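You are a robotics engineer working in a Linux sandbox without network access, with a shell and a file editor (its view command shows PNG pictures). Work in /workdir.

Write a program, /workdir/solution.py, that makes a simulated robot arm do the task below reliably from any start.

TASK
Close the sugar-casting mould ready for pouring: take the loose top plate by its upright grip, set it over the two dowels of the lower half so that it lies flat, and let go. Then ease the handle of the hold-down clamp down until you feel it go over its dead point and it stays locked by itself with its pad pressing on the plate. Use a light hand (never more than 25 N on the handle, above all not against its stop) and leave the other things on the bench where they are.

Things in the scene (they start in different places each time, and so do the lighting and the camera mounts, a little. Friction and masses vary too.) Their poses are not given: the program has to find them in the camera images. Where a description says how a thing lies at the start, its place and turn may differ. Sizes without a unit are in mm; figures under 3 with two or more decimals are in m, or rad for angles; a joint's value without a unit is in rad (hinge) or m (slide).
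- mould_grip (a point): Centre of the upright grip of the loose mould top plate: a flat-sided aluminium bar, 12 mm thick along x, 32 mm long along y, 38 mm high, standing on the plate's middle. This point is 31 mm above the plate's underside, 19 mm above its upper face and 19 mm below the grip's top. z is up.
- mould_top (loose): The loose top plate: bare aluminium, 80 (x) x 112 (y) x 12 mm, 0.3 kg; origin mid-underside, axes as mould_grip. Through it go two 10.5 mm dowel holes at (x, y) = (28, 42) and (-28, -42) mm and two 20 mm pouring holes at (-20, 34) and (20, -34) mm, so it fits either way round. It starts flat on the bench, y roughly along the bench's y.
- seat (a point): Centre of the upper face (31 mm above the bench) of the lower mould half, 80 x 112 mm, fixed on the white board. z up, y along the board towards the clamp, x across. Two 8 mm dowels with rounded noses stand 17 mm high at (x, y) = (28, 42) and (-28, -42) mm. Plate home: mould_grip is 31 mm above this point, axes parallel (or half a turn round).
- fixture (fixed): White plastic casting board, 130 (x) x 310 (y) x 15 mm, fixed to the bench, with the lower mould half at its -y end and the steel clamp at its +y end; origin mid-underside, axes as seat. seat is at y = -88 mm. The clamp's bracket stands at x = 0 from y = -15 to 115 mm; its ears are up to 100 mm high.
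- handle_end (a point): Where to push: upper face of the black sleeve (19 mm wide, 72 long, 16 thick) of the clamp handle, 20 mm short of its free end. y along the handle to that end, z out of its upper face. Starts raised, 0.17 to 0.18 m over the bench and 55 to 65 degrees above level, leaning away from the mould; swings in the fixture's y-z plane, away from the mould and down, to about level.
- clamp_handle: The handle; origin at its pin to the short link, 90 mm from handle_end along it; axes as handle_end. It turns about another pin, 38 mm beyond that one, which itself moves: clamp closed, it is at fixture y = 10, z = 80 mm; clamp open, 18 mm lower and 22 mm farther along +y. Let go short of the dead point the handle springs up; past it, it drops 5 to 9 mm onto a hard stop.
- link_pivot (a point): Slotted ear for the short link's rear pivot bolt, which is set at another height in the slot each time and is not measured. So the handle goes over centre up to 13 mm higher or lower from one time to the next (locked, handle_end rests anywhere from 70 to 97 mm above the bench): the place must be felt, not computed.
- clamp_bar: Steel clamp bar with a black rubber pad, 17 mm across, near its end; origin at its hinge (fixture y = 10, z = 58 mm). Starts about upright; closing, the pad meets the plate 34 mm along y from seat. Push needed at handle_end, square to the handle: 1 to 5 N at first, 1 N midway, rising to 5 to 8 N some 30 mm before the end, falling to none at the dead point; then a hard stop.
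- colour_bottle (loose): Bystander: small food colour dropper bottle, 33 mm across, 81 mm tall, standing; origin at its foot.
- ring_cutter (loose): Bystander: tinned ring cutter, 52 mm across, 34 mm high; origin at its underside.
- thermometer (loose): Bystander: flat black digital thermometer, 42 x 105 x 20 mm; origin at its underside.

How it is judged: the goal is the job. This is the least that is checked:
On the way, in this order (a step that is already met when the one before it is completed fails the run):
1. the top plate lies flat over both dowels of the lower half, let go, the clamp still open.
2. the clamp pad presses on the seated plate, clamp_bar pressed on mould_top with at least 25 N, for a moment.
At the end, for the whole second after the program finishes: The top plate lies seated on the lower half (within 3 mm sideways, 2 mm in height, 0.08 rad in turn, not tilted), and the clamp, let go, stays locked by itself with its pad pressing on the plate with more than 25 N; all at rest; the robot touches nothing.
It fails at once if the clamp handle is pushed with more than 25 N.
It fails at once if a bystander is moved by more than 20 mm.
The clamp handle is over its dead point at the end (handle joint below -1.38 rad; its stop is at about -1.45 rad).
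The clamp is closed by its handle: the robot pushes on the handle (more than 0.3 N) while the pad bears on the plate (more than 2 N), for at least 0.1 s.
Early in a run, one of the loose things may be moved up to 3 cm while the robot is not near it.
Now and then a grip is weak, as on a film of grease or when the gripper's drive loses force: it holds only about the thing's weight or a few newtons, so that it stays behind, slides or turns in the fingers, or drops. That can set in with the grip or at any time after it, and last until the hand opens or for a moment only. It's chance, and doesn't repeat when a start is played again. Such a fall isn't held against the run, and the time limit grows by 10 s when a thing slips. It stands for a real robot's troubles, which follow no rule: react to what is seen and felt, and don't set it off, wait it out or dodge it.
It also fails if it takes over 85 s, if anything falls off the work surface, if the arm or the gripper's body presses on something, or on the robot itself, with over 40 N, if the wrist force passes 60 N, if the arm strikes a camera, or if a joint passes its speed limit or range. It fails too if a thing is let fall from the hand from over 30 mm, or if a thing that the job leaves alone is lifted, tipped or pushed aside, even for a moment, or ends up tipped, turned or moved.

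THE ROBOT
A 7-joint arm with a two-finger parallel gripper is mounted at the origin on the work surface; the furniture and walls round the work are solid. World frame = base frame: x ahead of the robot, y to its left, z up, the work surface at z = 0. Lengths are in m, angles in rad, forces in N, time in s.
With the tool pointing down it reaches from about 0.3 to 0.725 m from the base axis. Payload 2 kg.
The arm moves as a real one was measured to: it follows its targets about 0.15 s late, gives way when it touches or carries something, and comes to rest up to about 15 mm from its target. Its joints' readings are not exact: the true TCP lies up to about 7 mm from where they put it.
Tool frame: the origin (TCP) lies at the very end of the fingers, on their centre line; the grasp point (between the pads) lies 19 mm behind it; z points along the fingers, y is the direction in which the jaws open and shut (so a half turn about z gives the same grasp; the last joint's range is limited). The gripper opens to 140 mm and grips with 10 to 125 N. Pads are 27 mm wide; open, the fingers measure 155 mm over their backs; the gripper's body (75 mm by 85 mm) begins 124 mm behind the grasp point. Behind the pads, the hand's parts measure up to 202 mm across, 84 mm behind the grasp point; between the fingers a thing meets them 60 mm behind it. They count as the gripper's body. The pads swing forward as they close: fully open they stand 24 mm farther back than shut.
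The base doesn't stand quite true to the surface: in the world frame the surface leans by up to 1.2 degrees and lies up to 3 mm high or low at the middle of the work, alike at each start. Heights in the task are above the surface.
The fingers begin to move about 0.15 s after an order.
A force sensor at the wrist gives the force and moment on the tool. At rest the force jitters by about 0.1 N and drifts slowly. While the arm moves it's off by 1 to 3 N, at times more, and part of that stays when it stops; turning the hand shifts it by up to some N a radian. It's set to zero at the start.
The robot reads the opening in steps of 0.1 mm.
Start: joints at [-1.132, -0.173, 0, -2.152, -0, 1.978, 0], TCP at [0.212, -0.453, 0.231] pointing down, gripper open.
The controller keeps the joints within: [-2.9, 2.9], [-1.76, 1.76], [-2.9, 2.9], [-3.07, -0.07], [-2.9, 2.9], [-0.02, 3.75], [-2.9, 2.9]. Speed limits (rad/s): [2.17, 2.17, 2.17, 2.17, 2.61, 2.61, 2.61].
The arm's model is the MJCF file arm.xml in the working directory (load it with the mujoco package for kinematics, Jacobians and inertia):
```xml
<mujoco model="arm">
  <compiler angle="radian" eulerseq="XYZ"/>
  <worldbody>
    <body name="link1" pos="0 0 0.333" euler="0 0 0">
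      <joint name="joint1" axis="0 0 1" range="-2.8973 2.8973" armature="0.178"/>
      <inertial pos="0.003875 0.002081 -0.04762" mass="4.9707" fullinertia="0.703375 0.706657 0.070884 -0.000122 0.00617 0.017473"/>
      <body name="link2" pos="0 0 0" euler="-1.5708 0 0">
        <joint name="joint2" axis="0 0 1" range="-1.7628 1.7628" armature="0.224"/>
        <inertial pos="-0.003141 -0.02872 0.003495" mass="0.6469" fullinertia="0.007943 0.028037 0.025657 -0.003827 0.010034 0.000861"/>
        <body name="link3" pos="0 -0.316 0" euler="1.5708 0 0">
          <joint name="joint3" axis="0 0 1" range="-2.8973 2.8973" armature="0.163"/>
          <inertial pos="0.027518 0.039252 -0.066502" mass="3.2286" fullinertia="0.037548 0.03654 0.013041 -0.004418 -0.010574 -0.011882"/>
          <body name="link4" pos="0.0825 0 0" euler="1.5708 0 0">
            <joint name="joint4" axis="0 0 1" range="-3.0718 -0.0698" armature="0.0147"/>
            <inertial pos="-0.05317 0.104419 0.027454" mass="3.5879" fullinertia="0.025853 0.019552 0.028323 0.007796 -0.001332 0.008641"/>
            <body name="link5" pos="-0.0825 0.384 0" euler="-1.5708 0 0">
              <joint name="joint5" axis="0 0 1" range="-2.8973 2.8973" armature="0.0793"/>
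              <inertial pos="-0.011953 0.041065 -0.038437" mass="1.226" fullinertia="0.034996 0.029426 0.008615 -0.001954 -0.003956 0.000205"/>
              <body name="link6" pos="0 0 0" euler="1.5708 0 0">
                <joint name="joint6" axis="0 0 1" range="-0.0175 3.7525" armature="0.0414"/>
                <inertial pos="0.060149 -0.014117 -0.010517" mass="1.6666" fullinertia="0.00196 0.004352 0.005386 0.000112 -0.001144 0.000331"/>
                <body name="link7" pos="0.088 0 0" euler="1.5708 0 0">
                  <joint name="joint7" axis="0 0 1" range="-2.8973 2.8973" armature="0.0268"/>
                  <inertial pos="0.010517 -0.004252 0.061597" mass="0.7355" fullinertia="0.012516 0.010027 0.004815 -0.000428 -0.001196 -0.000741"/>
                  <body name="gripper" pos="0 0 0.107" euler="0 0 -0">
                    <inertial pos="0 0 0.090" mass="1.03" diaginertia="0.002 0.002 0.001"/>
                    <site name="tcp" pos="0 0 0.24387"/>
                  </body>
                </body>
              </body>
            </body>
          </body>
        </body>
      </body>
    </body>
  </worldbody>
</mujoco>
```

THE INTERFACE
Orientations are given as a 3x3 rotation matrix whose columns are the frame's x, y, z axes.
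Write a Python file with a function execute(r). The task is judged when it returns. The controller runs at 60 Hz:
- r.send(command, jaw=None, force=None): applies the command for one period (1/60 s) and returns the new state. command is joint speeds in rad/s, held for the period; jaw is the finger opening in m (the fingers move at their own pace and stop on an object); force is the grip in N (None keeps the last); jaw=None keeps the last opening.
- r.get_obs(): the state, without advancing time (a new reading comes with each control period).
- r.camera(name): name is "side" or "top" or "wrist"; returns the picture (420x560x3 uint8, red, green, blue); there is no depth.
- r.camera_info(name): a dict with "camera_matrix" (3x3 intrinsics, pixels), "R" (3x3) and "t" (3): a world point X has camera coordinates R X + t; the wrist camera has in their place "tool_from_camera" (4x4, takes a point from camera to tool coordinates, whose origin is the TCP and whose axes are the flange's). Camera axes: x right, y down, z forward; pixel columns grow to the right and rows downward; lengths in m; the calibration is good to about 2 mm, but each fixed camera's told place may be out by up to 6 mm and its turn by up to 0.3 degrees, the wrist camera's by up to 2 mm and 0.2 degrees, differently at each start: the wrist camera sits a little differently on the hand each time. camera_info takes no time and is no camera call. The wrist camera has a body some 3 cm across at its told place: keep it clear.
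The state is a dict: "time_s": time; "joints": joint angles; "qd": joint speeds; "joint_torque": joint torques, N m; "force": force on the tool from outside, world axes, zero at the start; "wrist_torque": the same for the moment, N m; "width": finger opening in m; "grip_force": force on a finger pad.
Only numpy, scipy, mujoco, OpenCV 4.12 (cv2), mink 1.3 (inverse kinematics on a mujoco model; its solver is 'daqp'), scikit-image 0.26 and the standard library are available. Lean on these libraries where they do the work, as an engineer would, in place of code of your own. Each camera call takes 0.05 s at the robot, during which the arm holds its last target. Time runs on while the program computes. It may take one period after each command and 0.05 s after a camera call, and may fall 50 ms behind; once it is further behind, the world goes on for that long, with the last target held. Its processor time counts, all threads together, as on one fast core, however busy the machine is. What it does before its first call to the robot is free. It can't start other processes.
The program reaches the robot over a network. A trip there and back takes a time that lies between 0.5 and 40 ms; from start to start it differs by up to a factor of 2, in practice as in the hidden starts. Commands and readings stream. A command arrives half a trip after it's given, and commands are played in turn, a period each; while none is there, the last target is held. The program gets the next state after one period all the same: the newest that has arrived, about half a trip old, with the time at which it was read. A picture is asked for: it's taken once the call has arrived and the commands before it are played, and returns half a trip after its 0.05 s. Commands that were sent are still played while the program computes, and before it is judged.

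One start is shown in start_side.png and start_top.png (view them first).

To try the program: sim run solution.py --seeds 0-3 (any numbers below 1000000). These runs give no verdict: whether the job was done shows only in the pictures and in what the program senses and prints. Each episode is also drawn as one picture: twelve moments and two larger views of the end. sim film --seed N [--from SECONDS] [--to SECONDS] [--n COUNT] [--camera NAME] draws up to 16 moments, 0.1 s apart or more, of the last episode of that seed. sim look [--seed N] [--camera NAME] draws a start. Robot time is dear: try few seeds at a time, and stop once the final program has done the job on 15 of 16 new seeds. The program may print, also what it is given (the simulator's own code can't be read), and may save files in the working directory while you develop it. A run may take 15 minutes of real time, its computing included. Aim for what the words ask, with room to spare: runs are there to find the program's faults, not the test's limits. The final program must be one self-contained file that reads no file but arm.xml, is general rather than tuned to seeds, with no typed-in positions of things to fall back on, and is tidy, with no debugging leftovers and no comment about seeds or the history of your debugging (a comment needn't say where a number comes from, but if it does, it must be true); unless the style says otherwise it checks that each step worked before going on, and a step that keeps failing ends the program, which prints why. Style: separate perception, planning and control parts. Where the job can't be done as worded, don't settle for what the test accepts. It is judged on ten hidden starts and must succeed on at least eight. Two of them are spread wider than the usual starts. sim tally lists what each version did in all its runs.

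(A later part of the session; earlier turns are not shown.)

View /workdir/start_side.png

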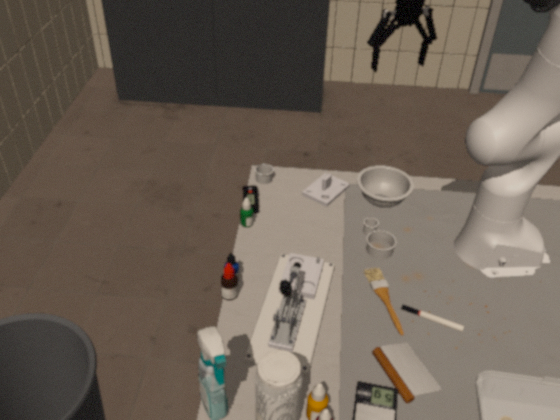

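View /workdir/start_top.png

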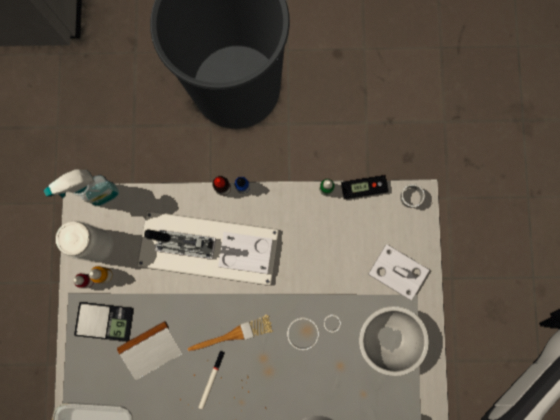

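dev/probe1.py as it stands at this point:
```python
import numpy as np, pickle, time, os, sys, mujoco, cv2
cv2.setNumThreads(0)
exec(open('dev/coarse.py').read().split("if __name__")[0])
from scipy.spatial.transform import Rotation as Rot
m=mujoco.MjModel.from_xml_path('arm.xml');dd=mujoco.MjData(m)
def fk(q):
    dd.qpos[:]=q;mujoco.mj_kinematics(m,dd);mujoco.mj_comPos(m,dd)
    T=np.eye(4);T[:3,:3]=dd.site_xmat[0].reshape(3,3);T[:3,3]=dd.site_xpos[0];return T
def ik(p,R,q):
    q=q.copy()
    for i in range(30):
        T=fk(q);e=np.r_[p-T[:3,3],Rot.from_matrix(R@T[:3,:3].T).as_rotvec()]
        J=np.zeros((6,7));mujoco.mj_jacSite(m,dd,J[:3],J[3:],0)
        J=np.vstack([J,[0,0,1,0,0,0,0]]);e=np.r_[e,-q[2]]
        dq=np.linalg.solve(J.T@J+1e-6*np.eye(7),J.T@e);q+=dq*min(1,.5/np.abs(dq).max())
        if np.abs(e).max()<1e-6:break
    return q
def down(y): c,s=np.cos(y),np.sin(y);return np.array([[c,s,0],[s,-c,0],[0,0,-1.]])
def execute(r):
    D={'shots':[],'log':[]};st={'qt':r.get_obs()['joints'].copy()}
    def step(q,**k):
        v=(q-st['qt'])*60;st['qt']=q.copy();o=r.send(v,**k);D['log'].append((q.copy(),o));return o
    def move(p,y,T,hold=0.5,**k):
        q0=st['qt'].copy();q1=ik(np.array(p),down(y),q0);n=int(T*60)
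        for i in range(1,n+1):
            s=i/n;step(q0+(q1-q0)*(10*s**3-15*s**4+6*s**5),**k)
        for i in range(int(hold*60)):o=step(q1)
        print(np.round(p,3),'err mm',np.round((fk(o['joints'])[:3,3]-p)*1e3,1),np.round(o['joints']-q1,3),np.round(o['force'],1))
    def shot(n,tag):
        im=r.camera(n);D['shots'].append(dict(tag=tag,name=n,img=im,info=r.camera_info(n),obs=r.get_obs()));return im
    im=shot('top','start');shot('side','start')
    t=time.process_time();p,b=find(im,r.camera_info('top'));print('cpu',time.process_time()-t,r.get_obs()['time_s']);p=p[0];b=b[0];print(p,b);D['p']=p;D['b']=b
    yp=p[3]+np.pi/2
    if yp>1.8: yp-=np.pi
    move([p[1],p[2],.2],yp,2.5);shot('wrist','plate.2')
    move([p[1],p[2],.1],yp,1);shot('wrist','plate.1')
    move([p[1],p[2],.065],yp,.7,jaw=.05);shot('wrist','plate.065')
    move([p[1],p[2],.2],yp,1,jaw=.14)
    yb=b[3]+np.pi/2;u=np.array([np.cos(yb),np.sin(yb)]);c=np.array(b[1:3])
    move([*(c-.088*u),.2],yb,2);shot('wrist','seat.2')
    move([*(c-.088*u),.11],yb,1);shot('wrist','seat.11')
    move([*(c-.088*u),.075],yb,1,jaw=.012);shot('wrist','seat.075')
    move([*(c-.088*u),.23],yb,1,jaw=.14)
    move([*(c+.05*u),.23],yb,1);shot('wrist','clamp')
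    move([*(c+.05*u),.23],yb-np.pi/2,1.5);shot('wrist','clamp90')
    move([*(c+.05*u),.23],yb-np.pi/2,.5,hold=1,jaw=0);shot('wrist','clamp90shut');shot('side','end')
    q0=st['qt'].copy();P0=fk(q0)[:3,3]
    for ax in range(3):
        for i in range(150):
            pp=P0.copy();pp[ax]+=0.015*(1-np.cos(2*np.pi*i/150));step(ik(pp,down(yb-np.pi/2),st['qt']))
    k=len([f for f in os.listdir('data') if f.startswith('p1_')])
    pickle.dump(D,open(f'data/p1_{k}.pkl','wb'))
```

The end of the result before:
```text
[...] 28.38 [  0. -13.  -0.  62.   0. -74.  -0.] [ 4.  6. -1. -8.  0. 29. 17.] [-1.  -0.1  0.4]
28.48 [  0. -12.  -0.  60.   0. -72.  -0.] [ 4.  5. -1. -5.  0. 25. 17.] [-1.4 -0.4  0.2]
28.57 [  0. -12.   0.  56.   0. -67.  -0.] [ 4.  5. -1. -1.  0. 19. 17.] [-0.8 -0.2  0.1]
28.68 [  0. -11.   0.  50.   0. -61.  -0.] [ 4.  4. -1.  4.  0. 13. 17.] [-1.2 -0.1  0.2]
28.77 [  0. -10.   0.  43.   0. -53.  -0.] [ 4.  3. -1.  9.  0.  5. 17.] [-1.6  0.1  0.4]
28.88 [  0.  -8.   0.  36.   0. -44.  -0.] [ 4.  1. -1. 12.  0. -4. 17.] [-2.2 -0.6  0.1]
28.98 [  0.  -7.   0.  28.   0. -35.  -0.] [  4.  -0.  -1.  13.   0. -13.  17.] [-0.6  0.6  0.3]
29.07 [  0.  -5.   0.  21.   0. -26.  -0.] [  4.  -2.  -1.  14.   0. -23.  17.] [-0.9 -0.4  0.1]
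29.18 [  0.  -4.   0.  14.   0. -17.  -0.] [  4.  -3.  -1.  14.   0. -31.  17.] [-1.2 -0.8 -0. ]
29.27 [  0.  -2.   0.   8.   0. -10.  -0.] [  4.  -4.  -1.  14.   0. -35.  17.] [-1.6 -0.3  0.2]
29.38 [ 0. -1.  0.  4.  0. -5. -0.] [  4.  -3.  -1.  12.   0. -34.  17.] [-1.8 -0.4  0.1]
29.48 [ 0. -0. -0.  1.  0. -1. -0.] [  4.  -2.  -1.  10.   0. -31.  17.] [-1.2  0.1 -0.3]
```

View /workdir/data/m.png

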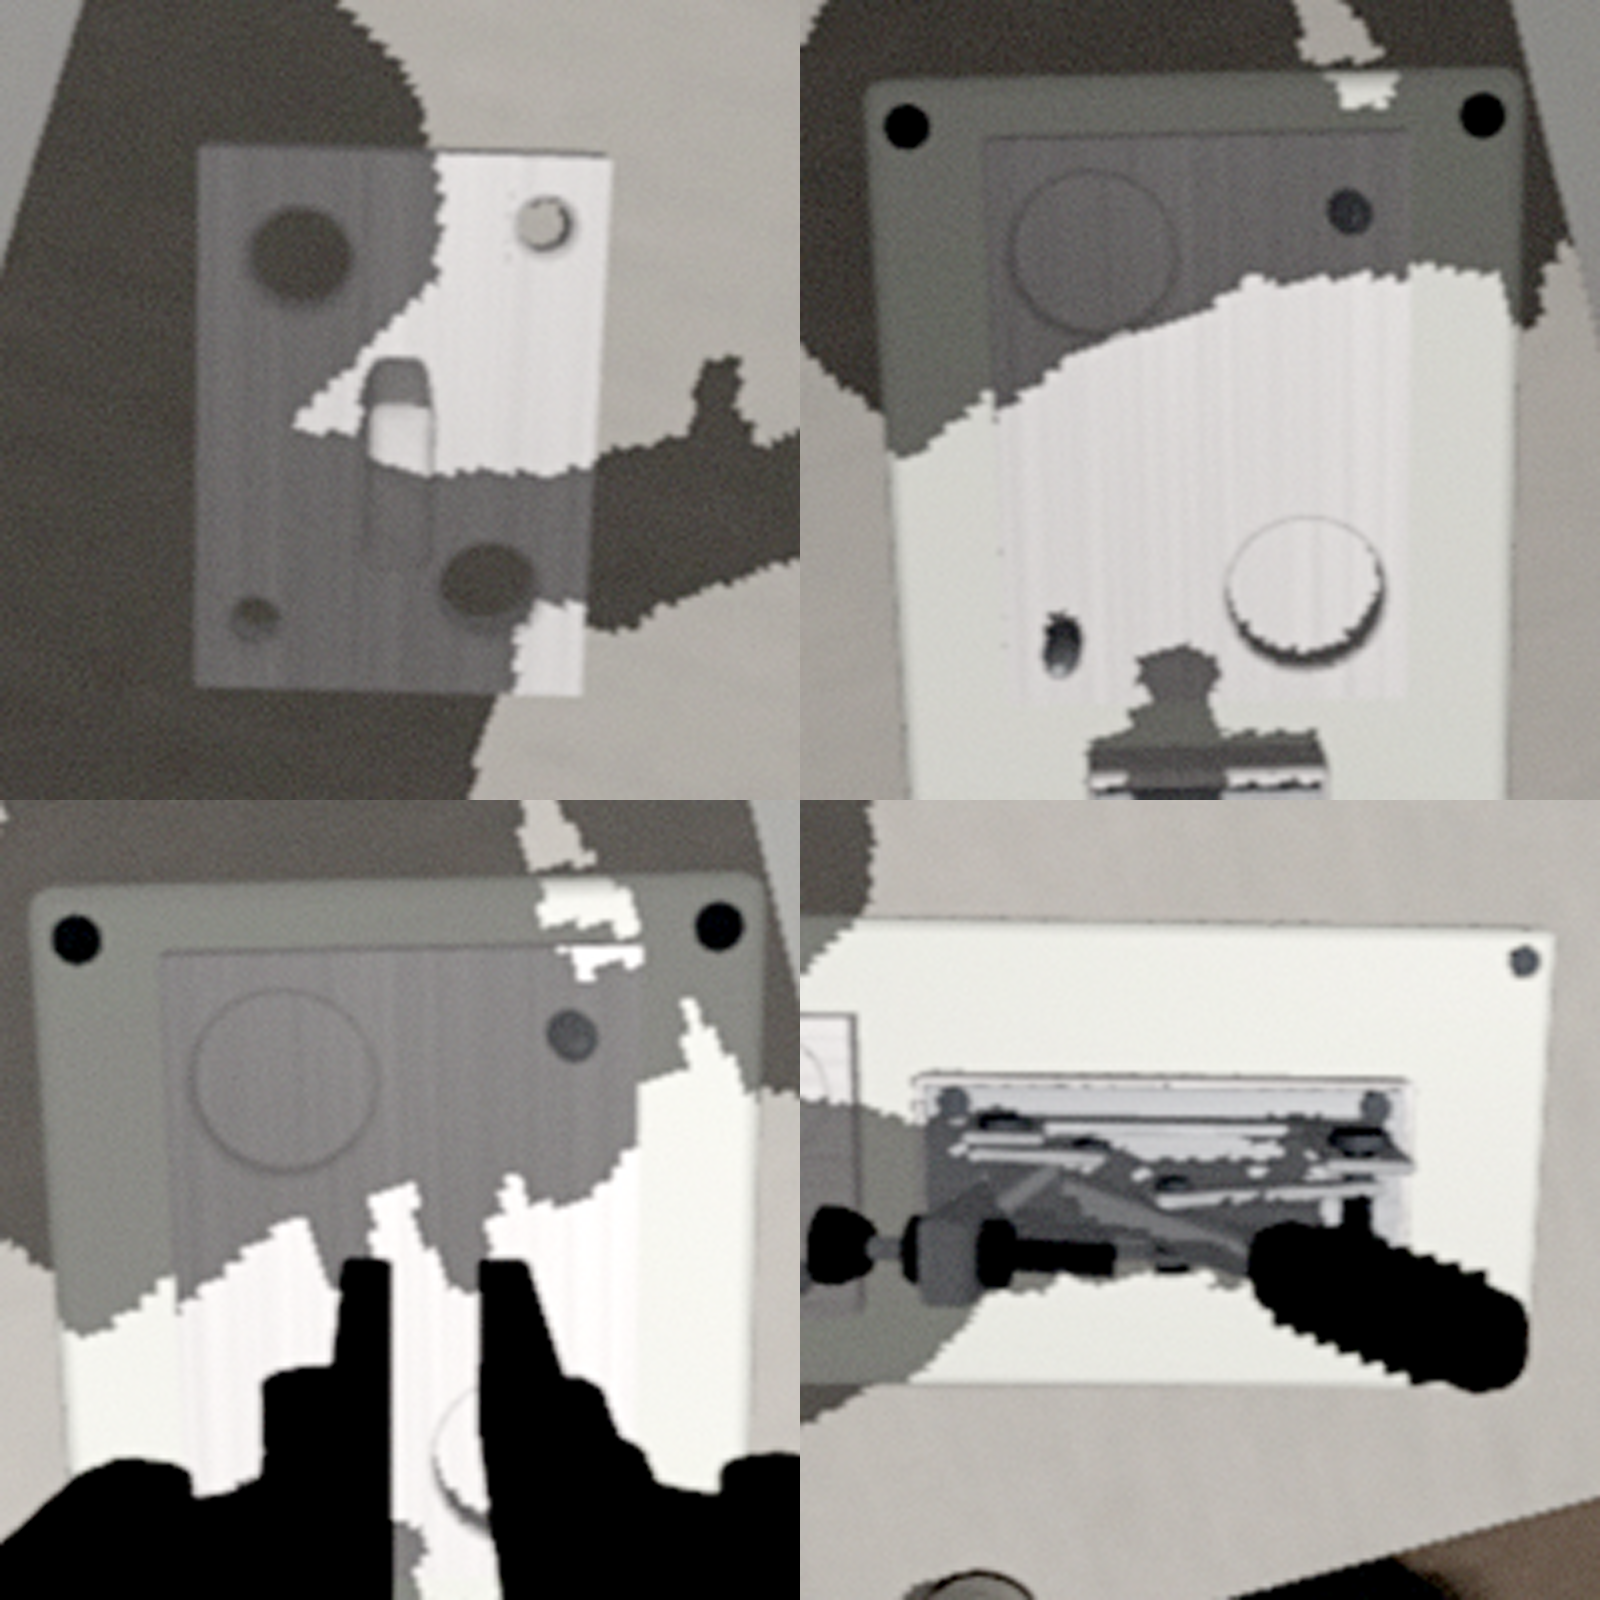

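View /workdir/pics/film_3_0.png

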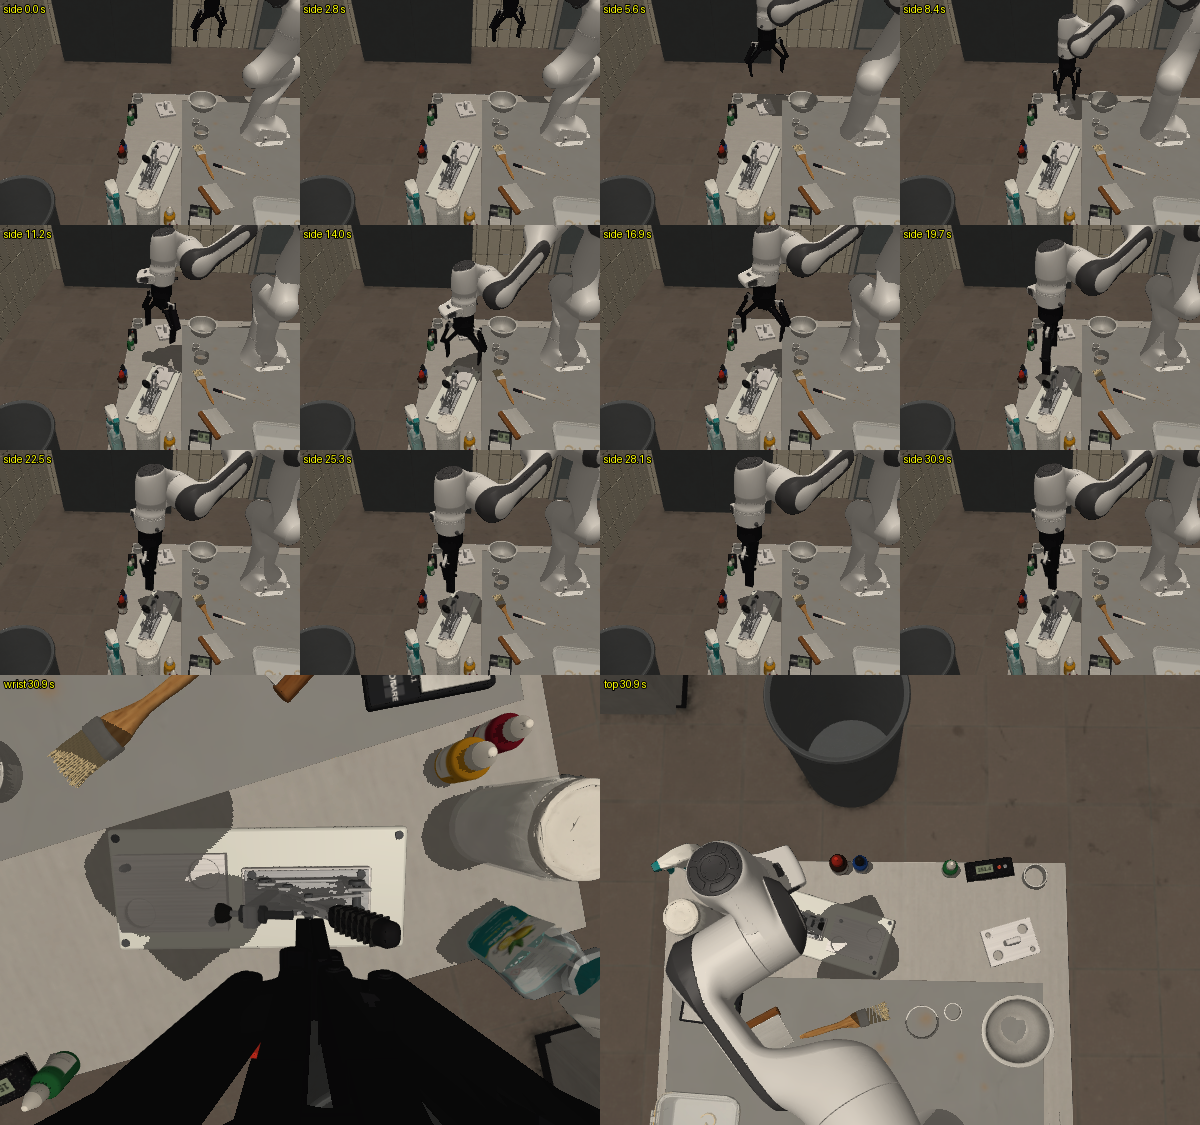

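```bash
cd /workdir; cat > dev/ident.py <<'E'
import os; os.environ['OMP_NUM_THREADS']=os.environ['OPENBLAS_NUM_THREADS']='1'
import numpy as np, pickle, mujoco
from scipy.optimize import least_squares
D=pickle.load(open('data/p1_0.pkl','rb'));L=D['log']
qt=np.array([l[0] for l in L]);q=np.array([l[1]['joints'] for l in L]);t=np.array([l[1]['time_s'] for l in L])
m=mujoco.MjModel.from_xml_path('arm.xml');m.opt.gravity[:]=0;m.opt.timestep=1/480;m.opt.integrator=3
m.dof_solimp[:,0]=0.99;m.dof_solimp[:,1]=0.999;m.dof_solref[:,0]=0.005
d=mujoco.MjData(m)
def unpack(x):
    x=np.exp(x);return x[:7],x[7:14],x[14:21],x[21:23],x[23:25],x[25],x[26]
def sim(x):
    Kq,Dq,Fr,Kx,Dx,delay,off=unpack(x);m.dof_frictionloss[:]=Fr;m.dof_damping[:]=Dq
    mujoco.mj_resetData(m,d);d.qpos[:]=q[0];J=np.zeros((6,7));out=[]
    ts=np.arange(t[0],t[-1],m.opt.timestep);T=np.array([np.interp(ts-delay,t,qt[:,j]) for j in range(7)]).T
    kx=np.repeat(Kx,3);dx=np.repeat(Dx,3)
    for i in range(len(ts)):
        if i%8==0:
            mujoco.mj_kinematics(m,d);mujoco.mj_comPos(m,d);mujoco.mj_jac(m,d,J[:3],J[3:],d.xpos[-1]+d.xmat[-1].reshape(3,3)[:,2]*(off-0.1),m.nbody-1)
            K=np.diag(Kq)+J.T@(kx[:,None]*J);B=J.T@(dx[:,None]*J)
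        d.qfrc_applied[:]=K@(T[i]-d.qpos)-B@d.qvel
        mujoco.mj_step(m,d);out.append(d.qpos.copy())
    out=np.array(out);return np.array([np.interp(t,ts,out[:,j]) for j in range(7)]).T
x0=np.log(np.r_[40,30,50,25,35,25,10,4,6,5,5,3,2,1,1,1,1,1,.5,.8,.4,750,15,37,2,.04,.1])
if __name__=='__main__':
    print(np.std(sim(x0)-q,0)*1e3)
    from multiprocessing import Pool
    def f(x): return np.r_[(sim(x)-q).ravel()*1e3,(x-x0)*3]
    P=Pool(4)
    def jac(x):
        R=P.map(f,[x]+[x+0.02*e for e in np.eye(len(x))]);return (np.array(R[1:])-R[0]).T/0.02
    s=least_squares(f,x0,jac,max_nfev=12)
    print(np.std(sim(s.x)-q,0)*1e3);print([np.round(a,3) for a in unpack(s.x)]);np.save('data/arm.npy',s.x)
E
time python dev/ident.py
```

```bash
cd /workdir; cat > dev/tri.py <<'E'
import numpy as np,pickle,cv2
D=pickle.load(open('data/p1_0.pkl','rb'))
a=cv2.resize(D['shots'][0]['img'][160:360,30:300,::-1],None,fx=3.5,fy=3.5,interpolation=cv2.INTER_CUBIC)
b=cv2.resize(D['shots'][1]['img'][220:420,150:420,::-1],None,fx=3.5,fy=3.5,interpolation=cv2.INTER_CUBIC)
cv2.imwrite('data/m.png',np.hstack([a,b]))
E
python dev/tri.py
```

View /workdir/data/m.png

```text
[ 7.74142478  6.50857097  4.91777498  4.46132743  0.09392084  5.87950285
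 14.78001825]
[0.73790549 1.49403648 1.00038617 0.98163167 0.0498064  1.51434166
 0.49024725]
[array([ 51.266,  38.354,  41.026,  11.84 , 560.075,  27.688,   5.812]), array([7.2  , 7.182, 0.848, 4.521, 3.005, 2.448, 0.663]), array([1.012, 1.251, 1.059, 0.664, 0.5  , 0.836, 0.232]), array([680.053,   9.621]), array([32.158,  1.313]), np.float64(0.067), np.float64(0.087)]

real	0m30.305s
user	1m25.252s
sys	0m2.676s
```

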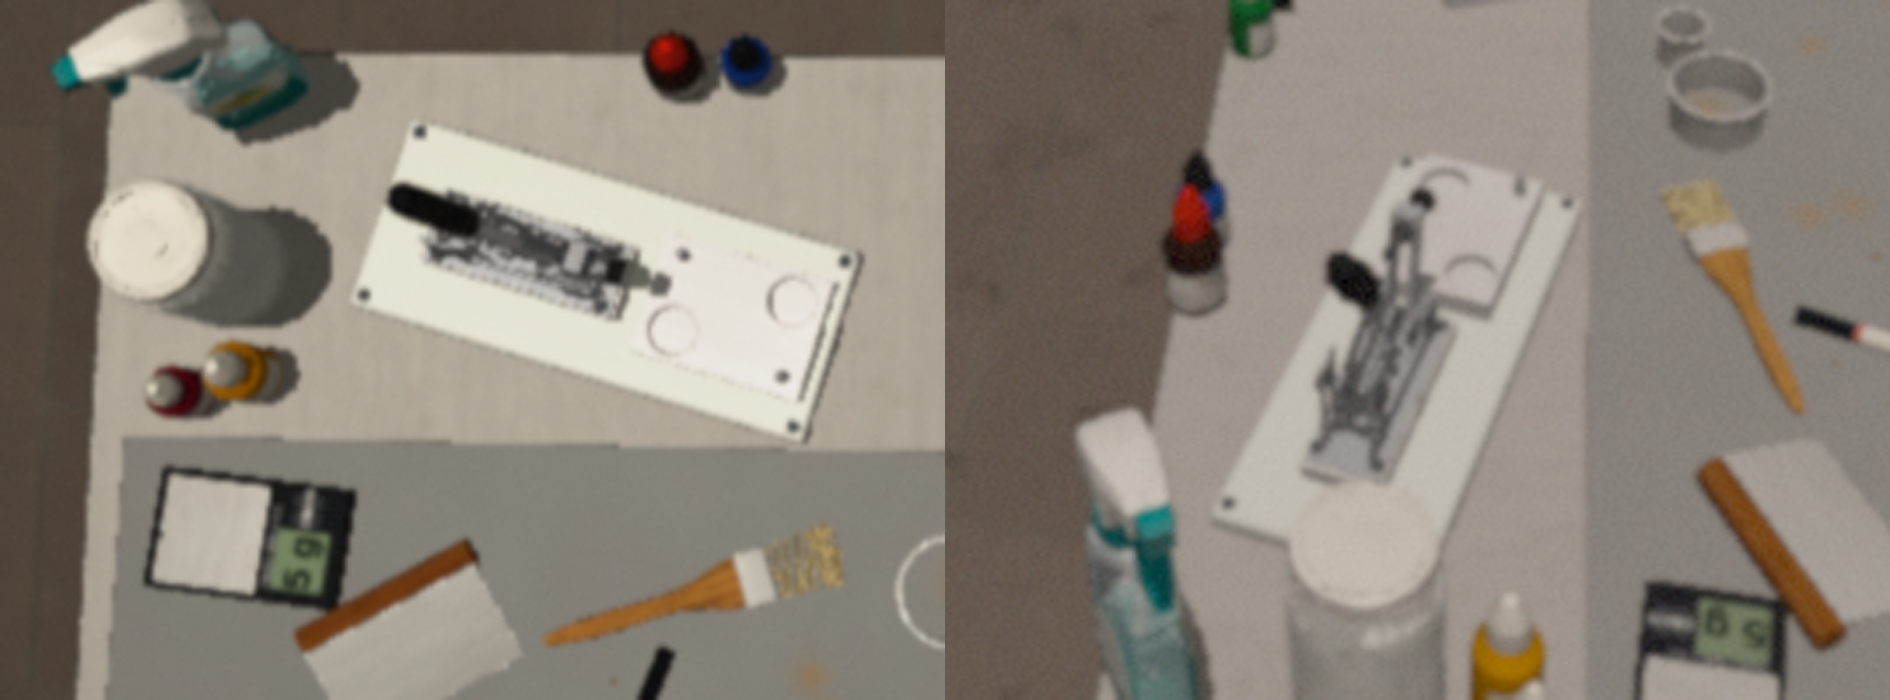

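```bash
cd /workdir; cat > dev/tri.py <<'E'
import numpy as np,pickle,cv2
D=pickle.load(open('data/p1_0.pkl','rb'))
P=[s['info']['camera_matrix']@np.c_[s['info']['R'],s['info']['t']] for s in D['shots'][:2]]
def tri(a,b):
    X=cv2.triangulatePoints(P[0],P[1],np.array([a[0]/3.5+30,a[1]/3.5+160])[:,None],np.array([(b[0]-945)/3.5+150,b[1]/3.5+220])[:,None]);return np.round(X[:3,0]/X[3,0],3)
print('jar',tri((148,240),(1364,540)),'spray back',tri((205,15),(1108,425)),'nozzle',tri((66,72),(1155,530)),'red',tri((668,48),(1192,190)),'handle',tri((400,198),(1340,268)),'screw',tri((419,131),(1229,503)), 'pad',tri((615,268),(1422,198)))
E
python dev/tri.py
cat > dev/meas.py <<'E'
import numpy as np,pickle,cv2,mujoco
from scipy.spatial.transform import Rotation as Rot
from scipy.optimize import least_squares
D=pickle.load(open('data/p1_0.pkl','rb'))
m=mujoco.MjModel.from_xml_path('arm.xml');dd=mujoco.MjData(m)
def fk(q):
    dd.qpos[:]=q;mujoco.mj_kinematics(m,dd)
    T=np.eye(4);T[:3,:3]=dd.site_xmat[0].reshape(3,3);T[:3,3]=dd.site_xpos[0];return T
b=D['b'];B=np.eye(4);B[:3,:3]=Rot.from_euler('z',b[3]).as_matrix();B[:2,3]=b[1:3]
rows=[]
for z in(.016,.031):
  ims=[]
  for i in (5,6,7,8,9):
    s=D['shots'][i];C=np.linalg.inv(fk(s['obs']['joints'])@s['info']['tool_from_camera'])@B
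    S=.0004;H=s['info']['camera_matrix']@np.c_[C[:3,0]*S,C[:3,1]*S,C[:3]@[-.08,-.17,z,1]]
    im=cv2.warpPerspective(s['img'][...,::-1],H,(400,850),flags=cv2.INTER_CUBIC|cv2.WARP_INVERSE_MAP)
    for x in(-1,1):
        for y in(-1,1): cv2.circle(im,(int((x*.057+.08)/S),int((y*.147+.17)/S)),10,(0,0,255))
    cv2.rectangle(im,(100,int((-.144+.17)/S)),(300,int((-.032+.17)/S)),(0,255,0))
    ims.append(im)
  rows.append(np.hstack(ims))
cv2.imwrite('data/m.png',np.vstack(rows))
E
python dev/meas.py
```

View /workdir/data/m.png

```text
jar [0.459 0.507 0.154] spray back [0.586 0.47  0.181] nozzle [0.55  0.542 0.202] red [0.587 0.21  0.079] handle [0.482 0.355 0.174] screw [0.546 0.381 0.003] pad [0.446 0.238 0.11 ]
```

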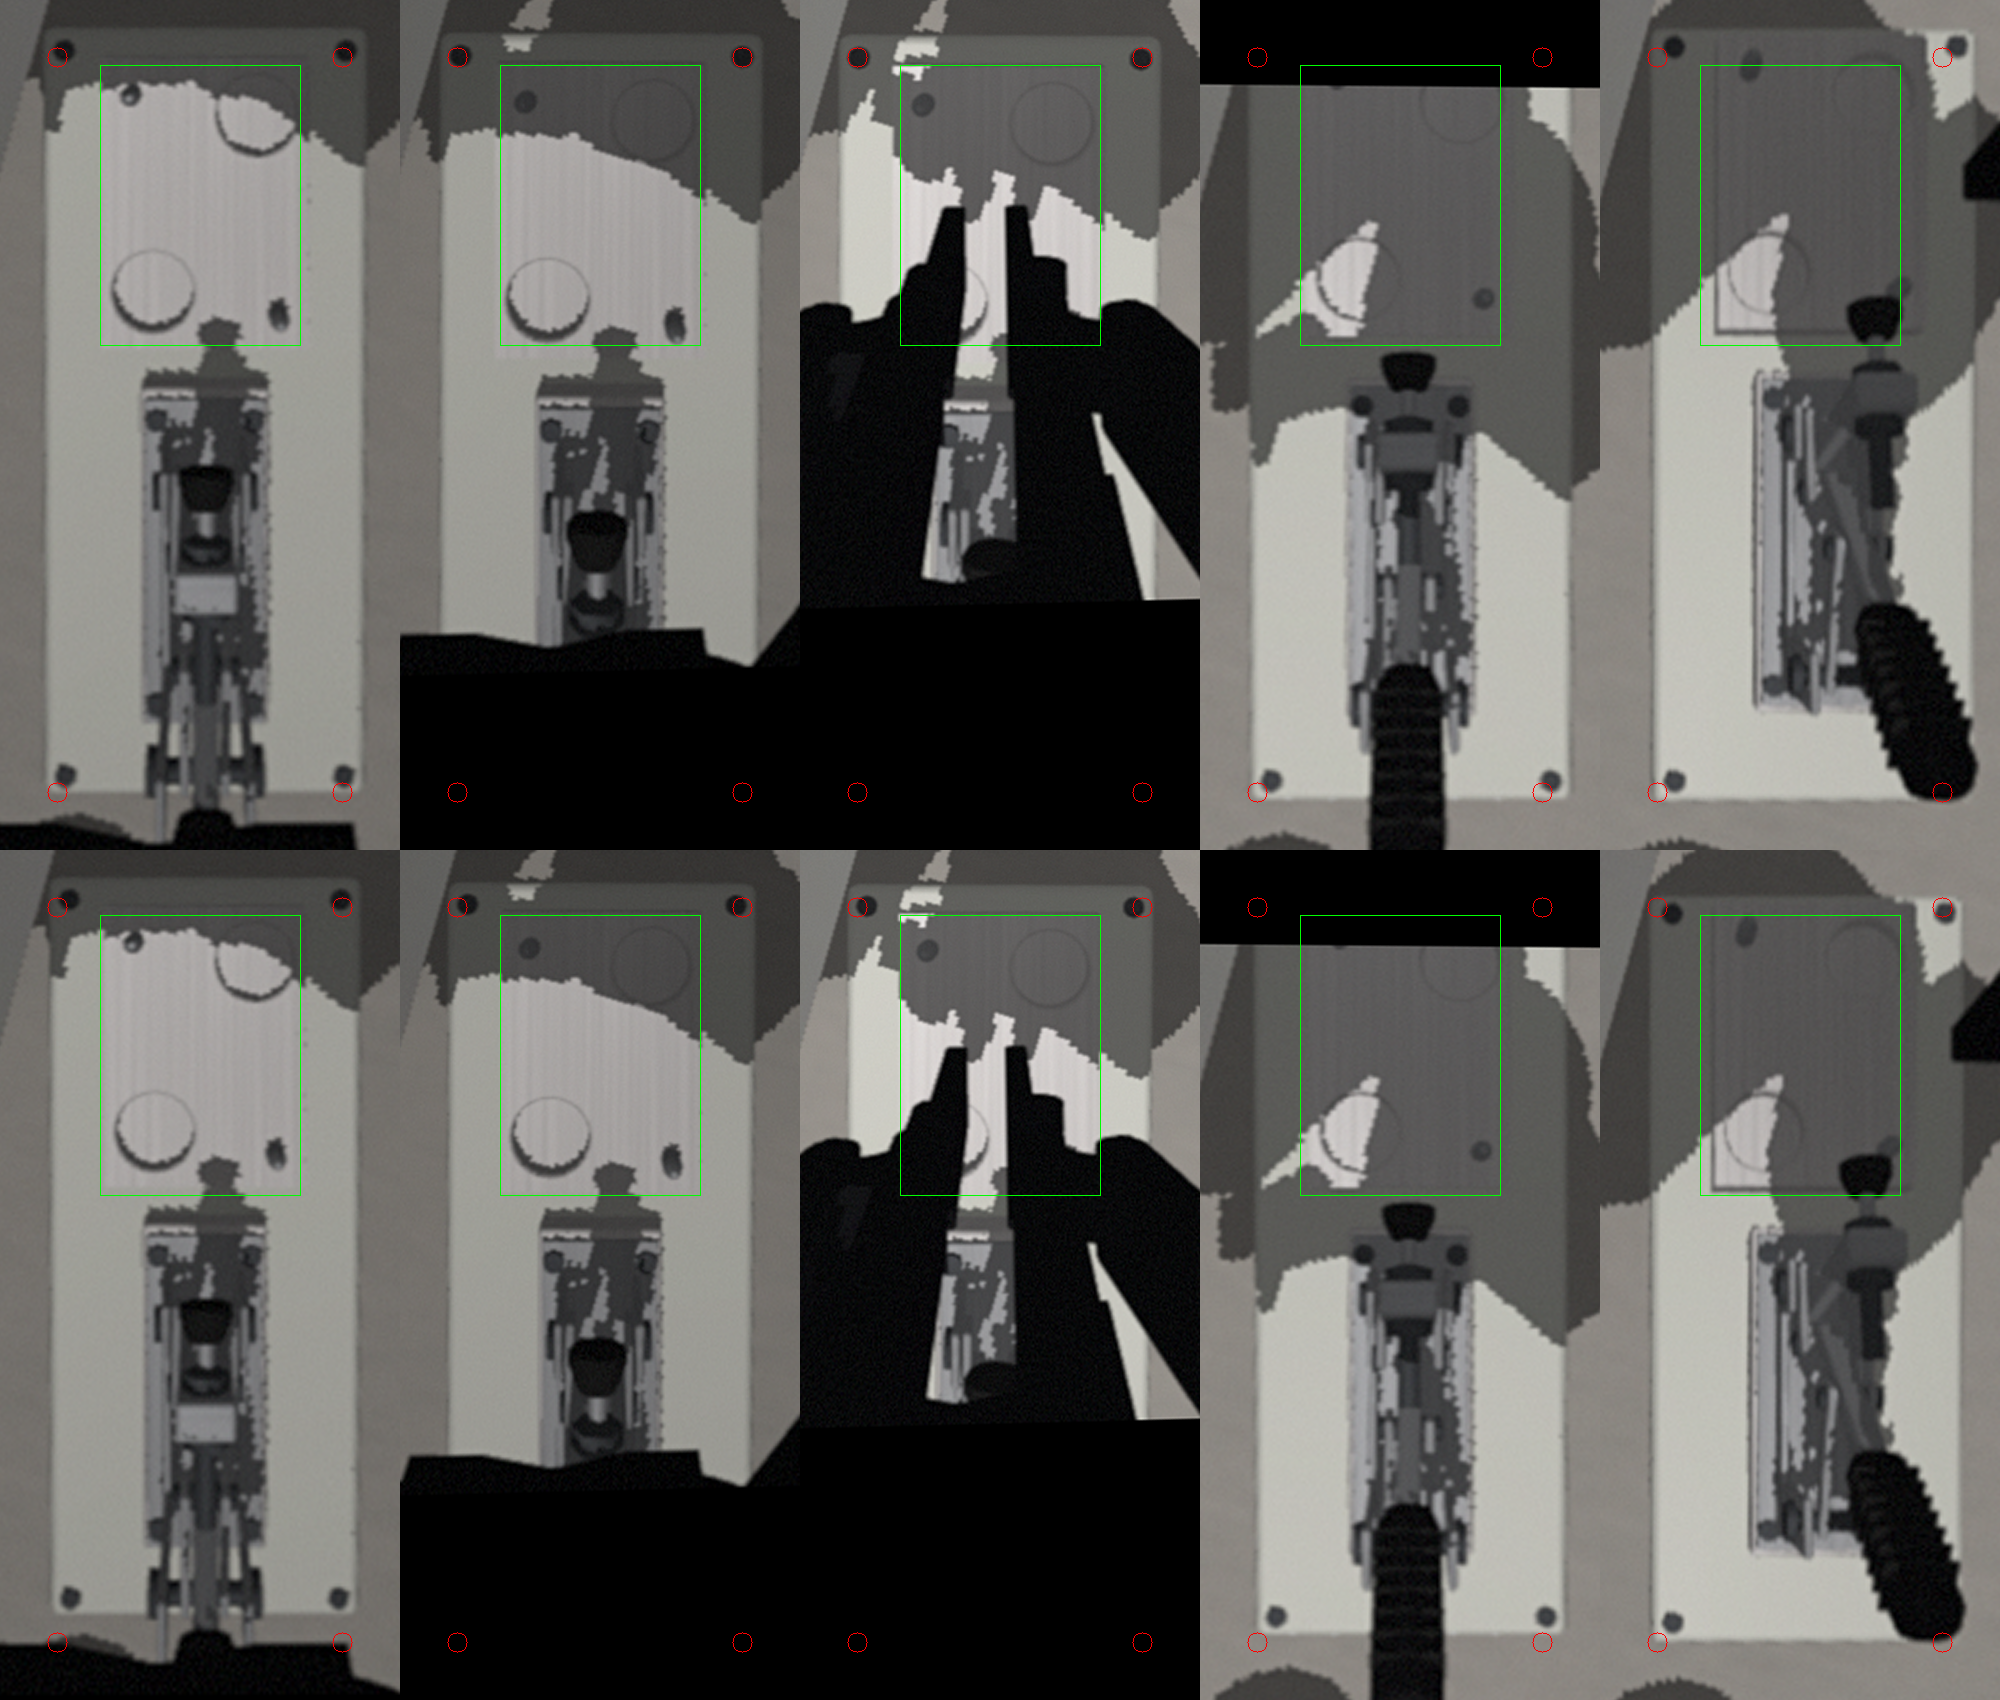

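```bash
cd /workdir; cat > dev/tune.py <<'E'
import os; os.environ['OMP_NUM_THREADS']=os.environ['OPENBLAS_NUM_THREADS']='1'
import numpy as np, mujoco, collections, itertools
exec(open('dev/probe1.py').read().split('def execute')[0])
KQ=np.array([48,37,45,15,35,27,7.]);KX=np.repeat([700,11.],3);FR=np.array([1.0,1.2,1.0,.7,.7,.8,.25])
def jac(q):
    fk(q);J=np.zeros((6,7));mujoco.mj_jac(m,dd,J[:3],J[3:],dd.xpos[-1],m.nbody-1);return J
class Fake:
    def __init__(s,q,fr,lat):
        s.m=mujoco.MjModel.from_xml_path('arm.xml');M=s.m;M.opt.gravity[:]=0;M.opt.timestep=1/480;M.opt.integrator=3
        M.dof_solimp[:,0]=0.999;M.dof_solimp[:,1]=0.9999;M.dof_solref[:,0]=0.005
        M.dof_frictionloss[:]=FR*fr;M.dof_damping[:]=[7,7,3,4.5,3,2.4,.7];s.d=mujoco.MjData(M);s.d.qpos[:]=q
        s.buf=collections.deque([q.copy()]*lat,maxlen=lat)
    def send(s,qt):
        T=s.buf[0];s.buf.append(qt.copy());J=jac(s.d.qpos);K=np.diag(KQ)+J.T@(KX[:,None]*J);B=J.T@(np.repeat([32,1.3],3)[:,None]*J)
        for i in range(8):
            s.d.qfrc_applied[:]=K@(T-s.d.qpos)-B@s.d.qvel+J[:3].T@[0,0,-3];mujoco.mj_step(s.m,s.d)
        return s.d.qpos.copy()
def run(par,fr,lat,seed=0):
    comp,e0,ki,kp,lag=par
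    rng=np.random.default_rng(seed);p=np.array([.42,-.1,.15]);y=1.5
    q=ik(p,down(y),np.array([0,0,0,-2,0,2,-1.5]));F=Fake(q,fr,lat);H=collections.deque([q]*5,maxlen=5);trim=np.zeros(7);qm=q;out=[]
    for dp,dy,T,hold in [((.03,.28,0),.3,2,.6),((0,0,-.06),0,1,.6),((.002,-.001,-.005),.01,.4,.6),((-.0015,.001,0),-.01,.3,.6),((0,0,-.025),0,2,0),((0,0,0),0,.1,2)]:
        n=int(T*60);E=[]
        for i in range(n+int(hold*60)):
            s=min(1,(i+1)/n);s=10*s**3-15*s**4+6*s**5
            pr=p+s*np.array(dp);qr=ik(pr,down(y+s*dy),H[-1]);v=(qr-H[-1])*60;H.append(qr);e=H[0]-qm
            J=jac(qr);K=np.diag(KQ)+J.T@(KX[:,None]*J)
            trim=np.clip(trim+ki*np.clip(e,-.005,.005)/60,-.04,.04)
            qm=F.send(qr+lag*v+trim+kp*np.clip(e,-.02,.02)+np.linalg.solve(K,comp*FR*np.clip(e/e0+v/.01,-1,1)))
            E.append((fk(qm)[:3,3]-pr)*1e3)
        p=p+dp;y+=dy;E=np.array(E)
        out.append(np.linalg.norm(E[-8:],axis=1).max() if hold==.6 else np.linalg.norm(E[:,:2],axis=1).max())
    return np.array(out)
def ev(par): return par,np.max([run(par,fr,lat) for fr,lat in[(1,4),(.75,6),(1.3,5)]],0)
if __name__=='__main__':
    from multiprocessing import Pool
    R=Pool(4).map(ev,[(0,1,0,0,0),(0,1,3,0,0)]+list(itertools.product([.5,.7,.9],[.001,.002,.004],[1.5,4],[0,.7],[.1])))
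    for p,o in sorted(R,key=lambda a:a[1].sum()):print(p,np.round(o,2))
E
time python dev/tune.py
```

```text
(0.9, 0.002, 1.5, 0, 0.1) [2.8  1.71 1.44 0.49 0.99 0.57]
(0.7, 0.002, 1.5, 0.7, 0.1) [1.76 1.42 1.66 1.1  1.73 0.48]
(0.7, 0.004, 1.5, 0.7, 0.1) [1.96 1.41 2.32 0.86 1.32 0.42]
(0.7, 0.001, 1.5, 0.7, 0.1) [1.67 1.73 1.86 0.89 1.7  0.61]
(0.9, 0.001, 1.5, 0, 0.1) [2.82 1.66 1.68 0.96 0.97 0.46]
(0.9, 0.001, 4, 0, 0.1) [1.47 2.57 1.62 1.34 1.83 0.34]
(0.5, 0.002, 1.5, 0.7, 0.1) [1.68 2.1  2.19 1.12 2.19 0.49]
(0.5, 0.001, 1.5, 0.7, 0.1) [1.64 2.22 2.2  1.02 2.28 0.47]
(0.5, 0.004, 1.5, 0.7, 0.1) [1.86 2.1  2.14 0.98 2.32 0.47]
(0.9, 0.004, 1.5, 0, 0.1) [3.12 2.39 1.51 0.66 1.59 0.66]
(0.7, 0.004, 4, 0, 0.1) [2.28 3.02 1.65 0.78 1.86 0.45]
(0.7, 0.002, 4, 0, 0.1) [2.26 2.64 1.84 0.74 2.7  0.32]
(0.5, 0.004, 4, 0.7, 0.1) [1.91 2.41 2.65 0.87 2.49 0.44]
(0.7, 0.002, 4, 0.7, 0.1) [1.64 1.67 2.61 1.25 3.48 0.3 ]
(0.7, 0.001, 4, 0.7, 0.1) [1.3  1.   2.67 1.65 4.17 0.21]
(0.5, 0.002, 4, 0.7, 0.1) [1.92 2.16 2.8  0.89 3.02 0.26]
(0.9, 0.002, 4, 0, 0.1) [1.87 3.63 1.94 0.99 2.34 0.42]
(0.5, 0.001, 4, 0.7, 0.1) [1.79 2.42 2.21 1.62 3.1  0.25]
(0.7, 0.004, 4, 0.7, 0.1) [1.71 1.28 2.82 1.95 3.46 0.42]
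(0.7, 0.002, 1.5, 0, 0.1) [3.19 3.22 2.35 0.9  1.57 0.43]
(0.9, 0.004, 4, 0, 0.1) [2.23 3.53 1.45 1.01 2.95 0.56]
(0.7, 0.001, 4, 0, 0.1) [1.72 1.65 1.34 1.68 5.42 0.44]
(0.7, 0.004, 1.5, 0, 0.1) [3.4  2.82 2.32 1.09 2.12 0.56]
(0.7, 0.001, 1.5, 0, 0.1) [2.96 3.92 2.84 1.05 1.29 0.35]
(0.9, 0.002, 1.5, 0.7, 0.1) [1.67 3.19 4.36 1.29 2.06 0.43]
(0.5, 0.002, 1.5, 0, 0.1) [2.48 4.26 2.76 1.8  1.79 0.49]
(0.5, 0.001, 1.5, 0, 0.1) [2.54 4.13 3.11 1.87 1.52 0.5 ]
(0.5, 0.004, 1.5, 0, 0.1) [2.58 4.08 2.63 1.75 2.05 0.58]
(0.9, 0.004, 1.5, 0.7, 0.1) [1.84 3.08 4.22 1.92 2.22 0.6 ]
(0.5, 0.001, 4, 0, 0.1) [2.13 7.29 1.89 0.98 1.59 0.31]
(0.5, 0.002, 4, 0, 0.1) [2.6  6.97 1.99 0.99 1.53 0.3 ]
(0.5, 0.004, 4, 0, 0.1) [2.37 6.8  2.12 1.15 2.03 0.44]
(0.9, 0.001, 1.5, 0.7, 0.1) [2.33 3.76 2.84 2.55 2.57 2.3 ]
(0.9, 0.004, 4, 0.7, 0.1) [1.72 3.23 3.76 4.01 2.86 1.08]
(0.9, 0.002, 4, 0.7, 0.1) [1.6  3.82 5.25 3.65 3.68 3.64]
(0.9, 0.001, 4, 0.7, 0.1) [2.71 4.04 5.02 2.26 4.06 4.26]
(0, 1, 3, 0, 0) [3.09 9.59 5.32 4.77 3.14 3.46]
(0, 1, 0, 0, 0) [7.11 7.71 8.22 7.22 8.51 7.88]

real	0m14.222s
user	0m47.455s
sys	0m0.207s
```

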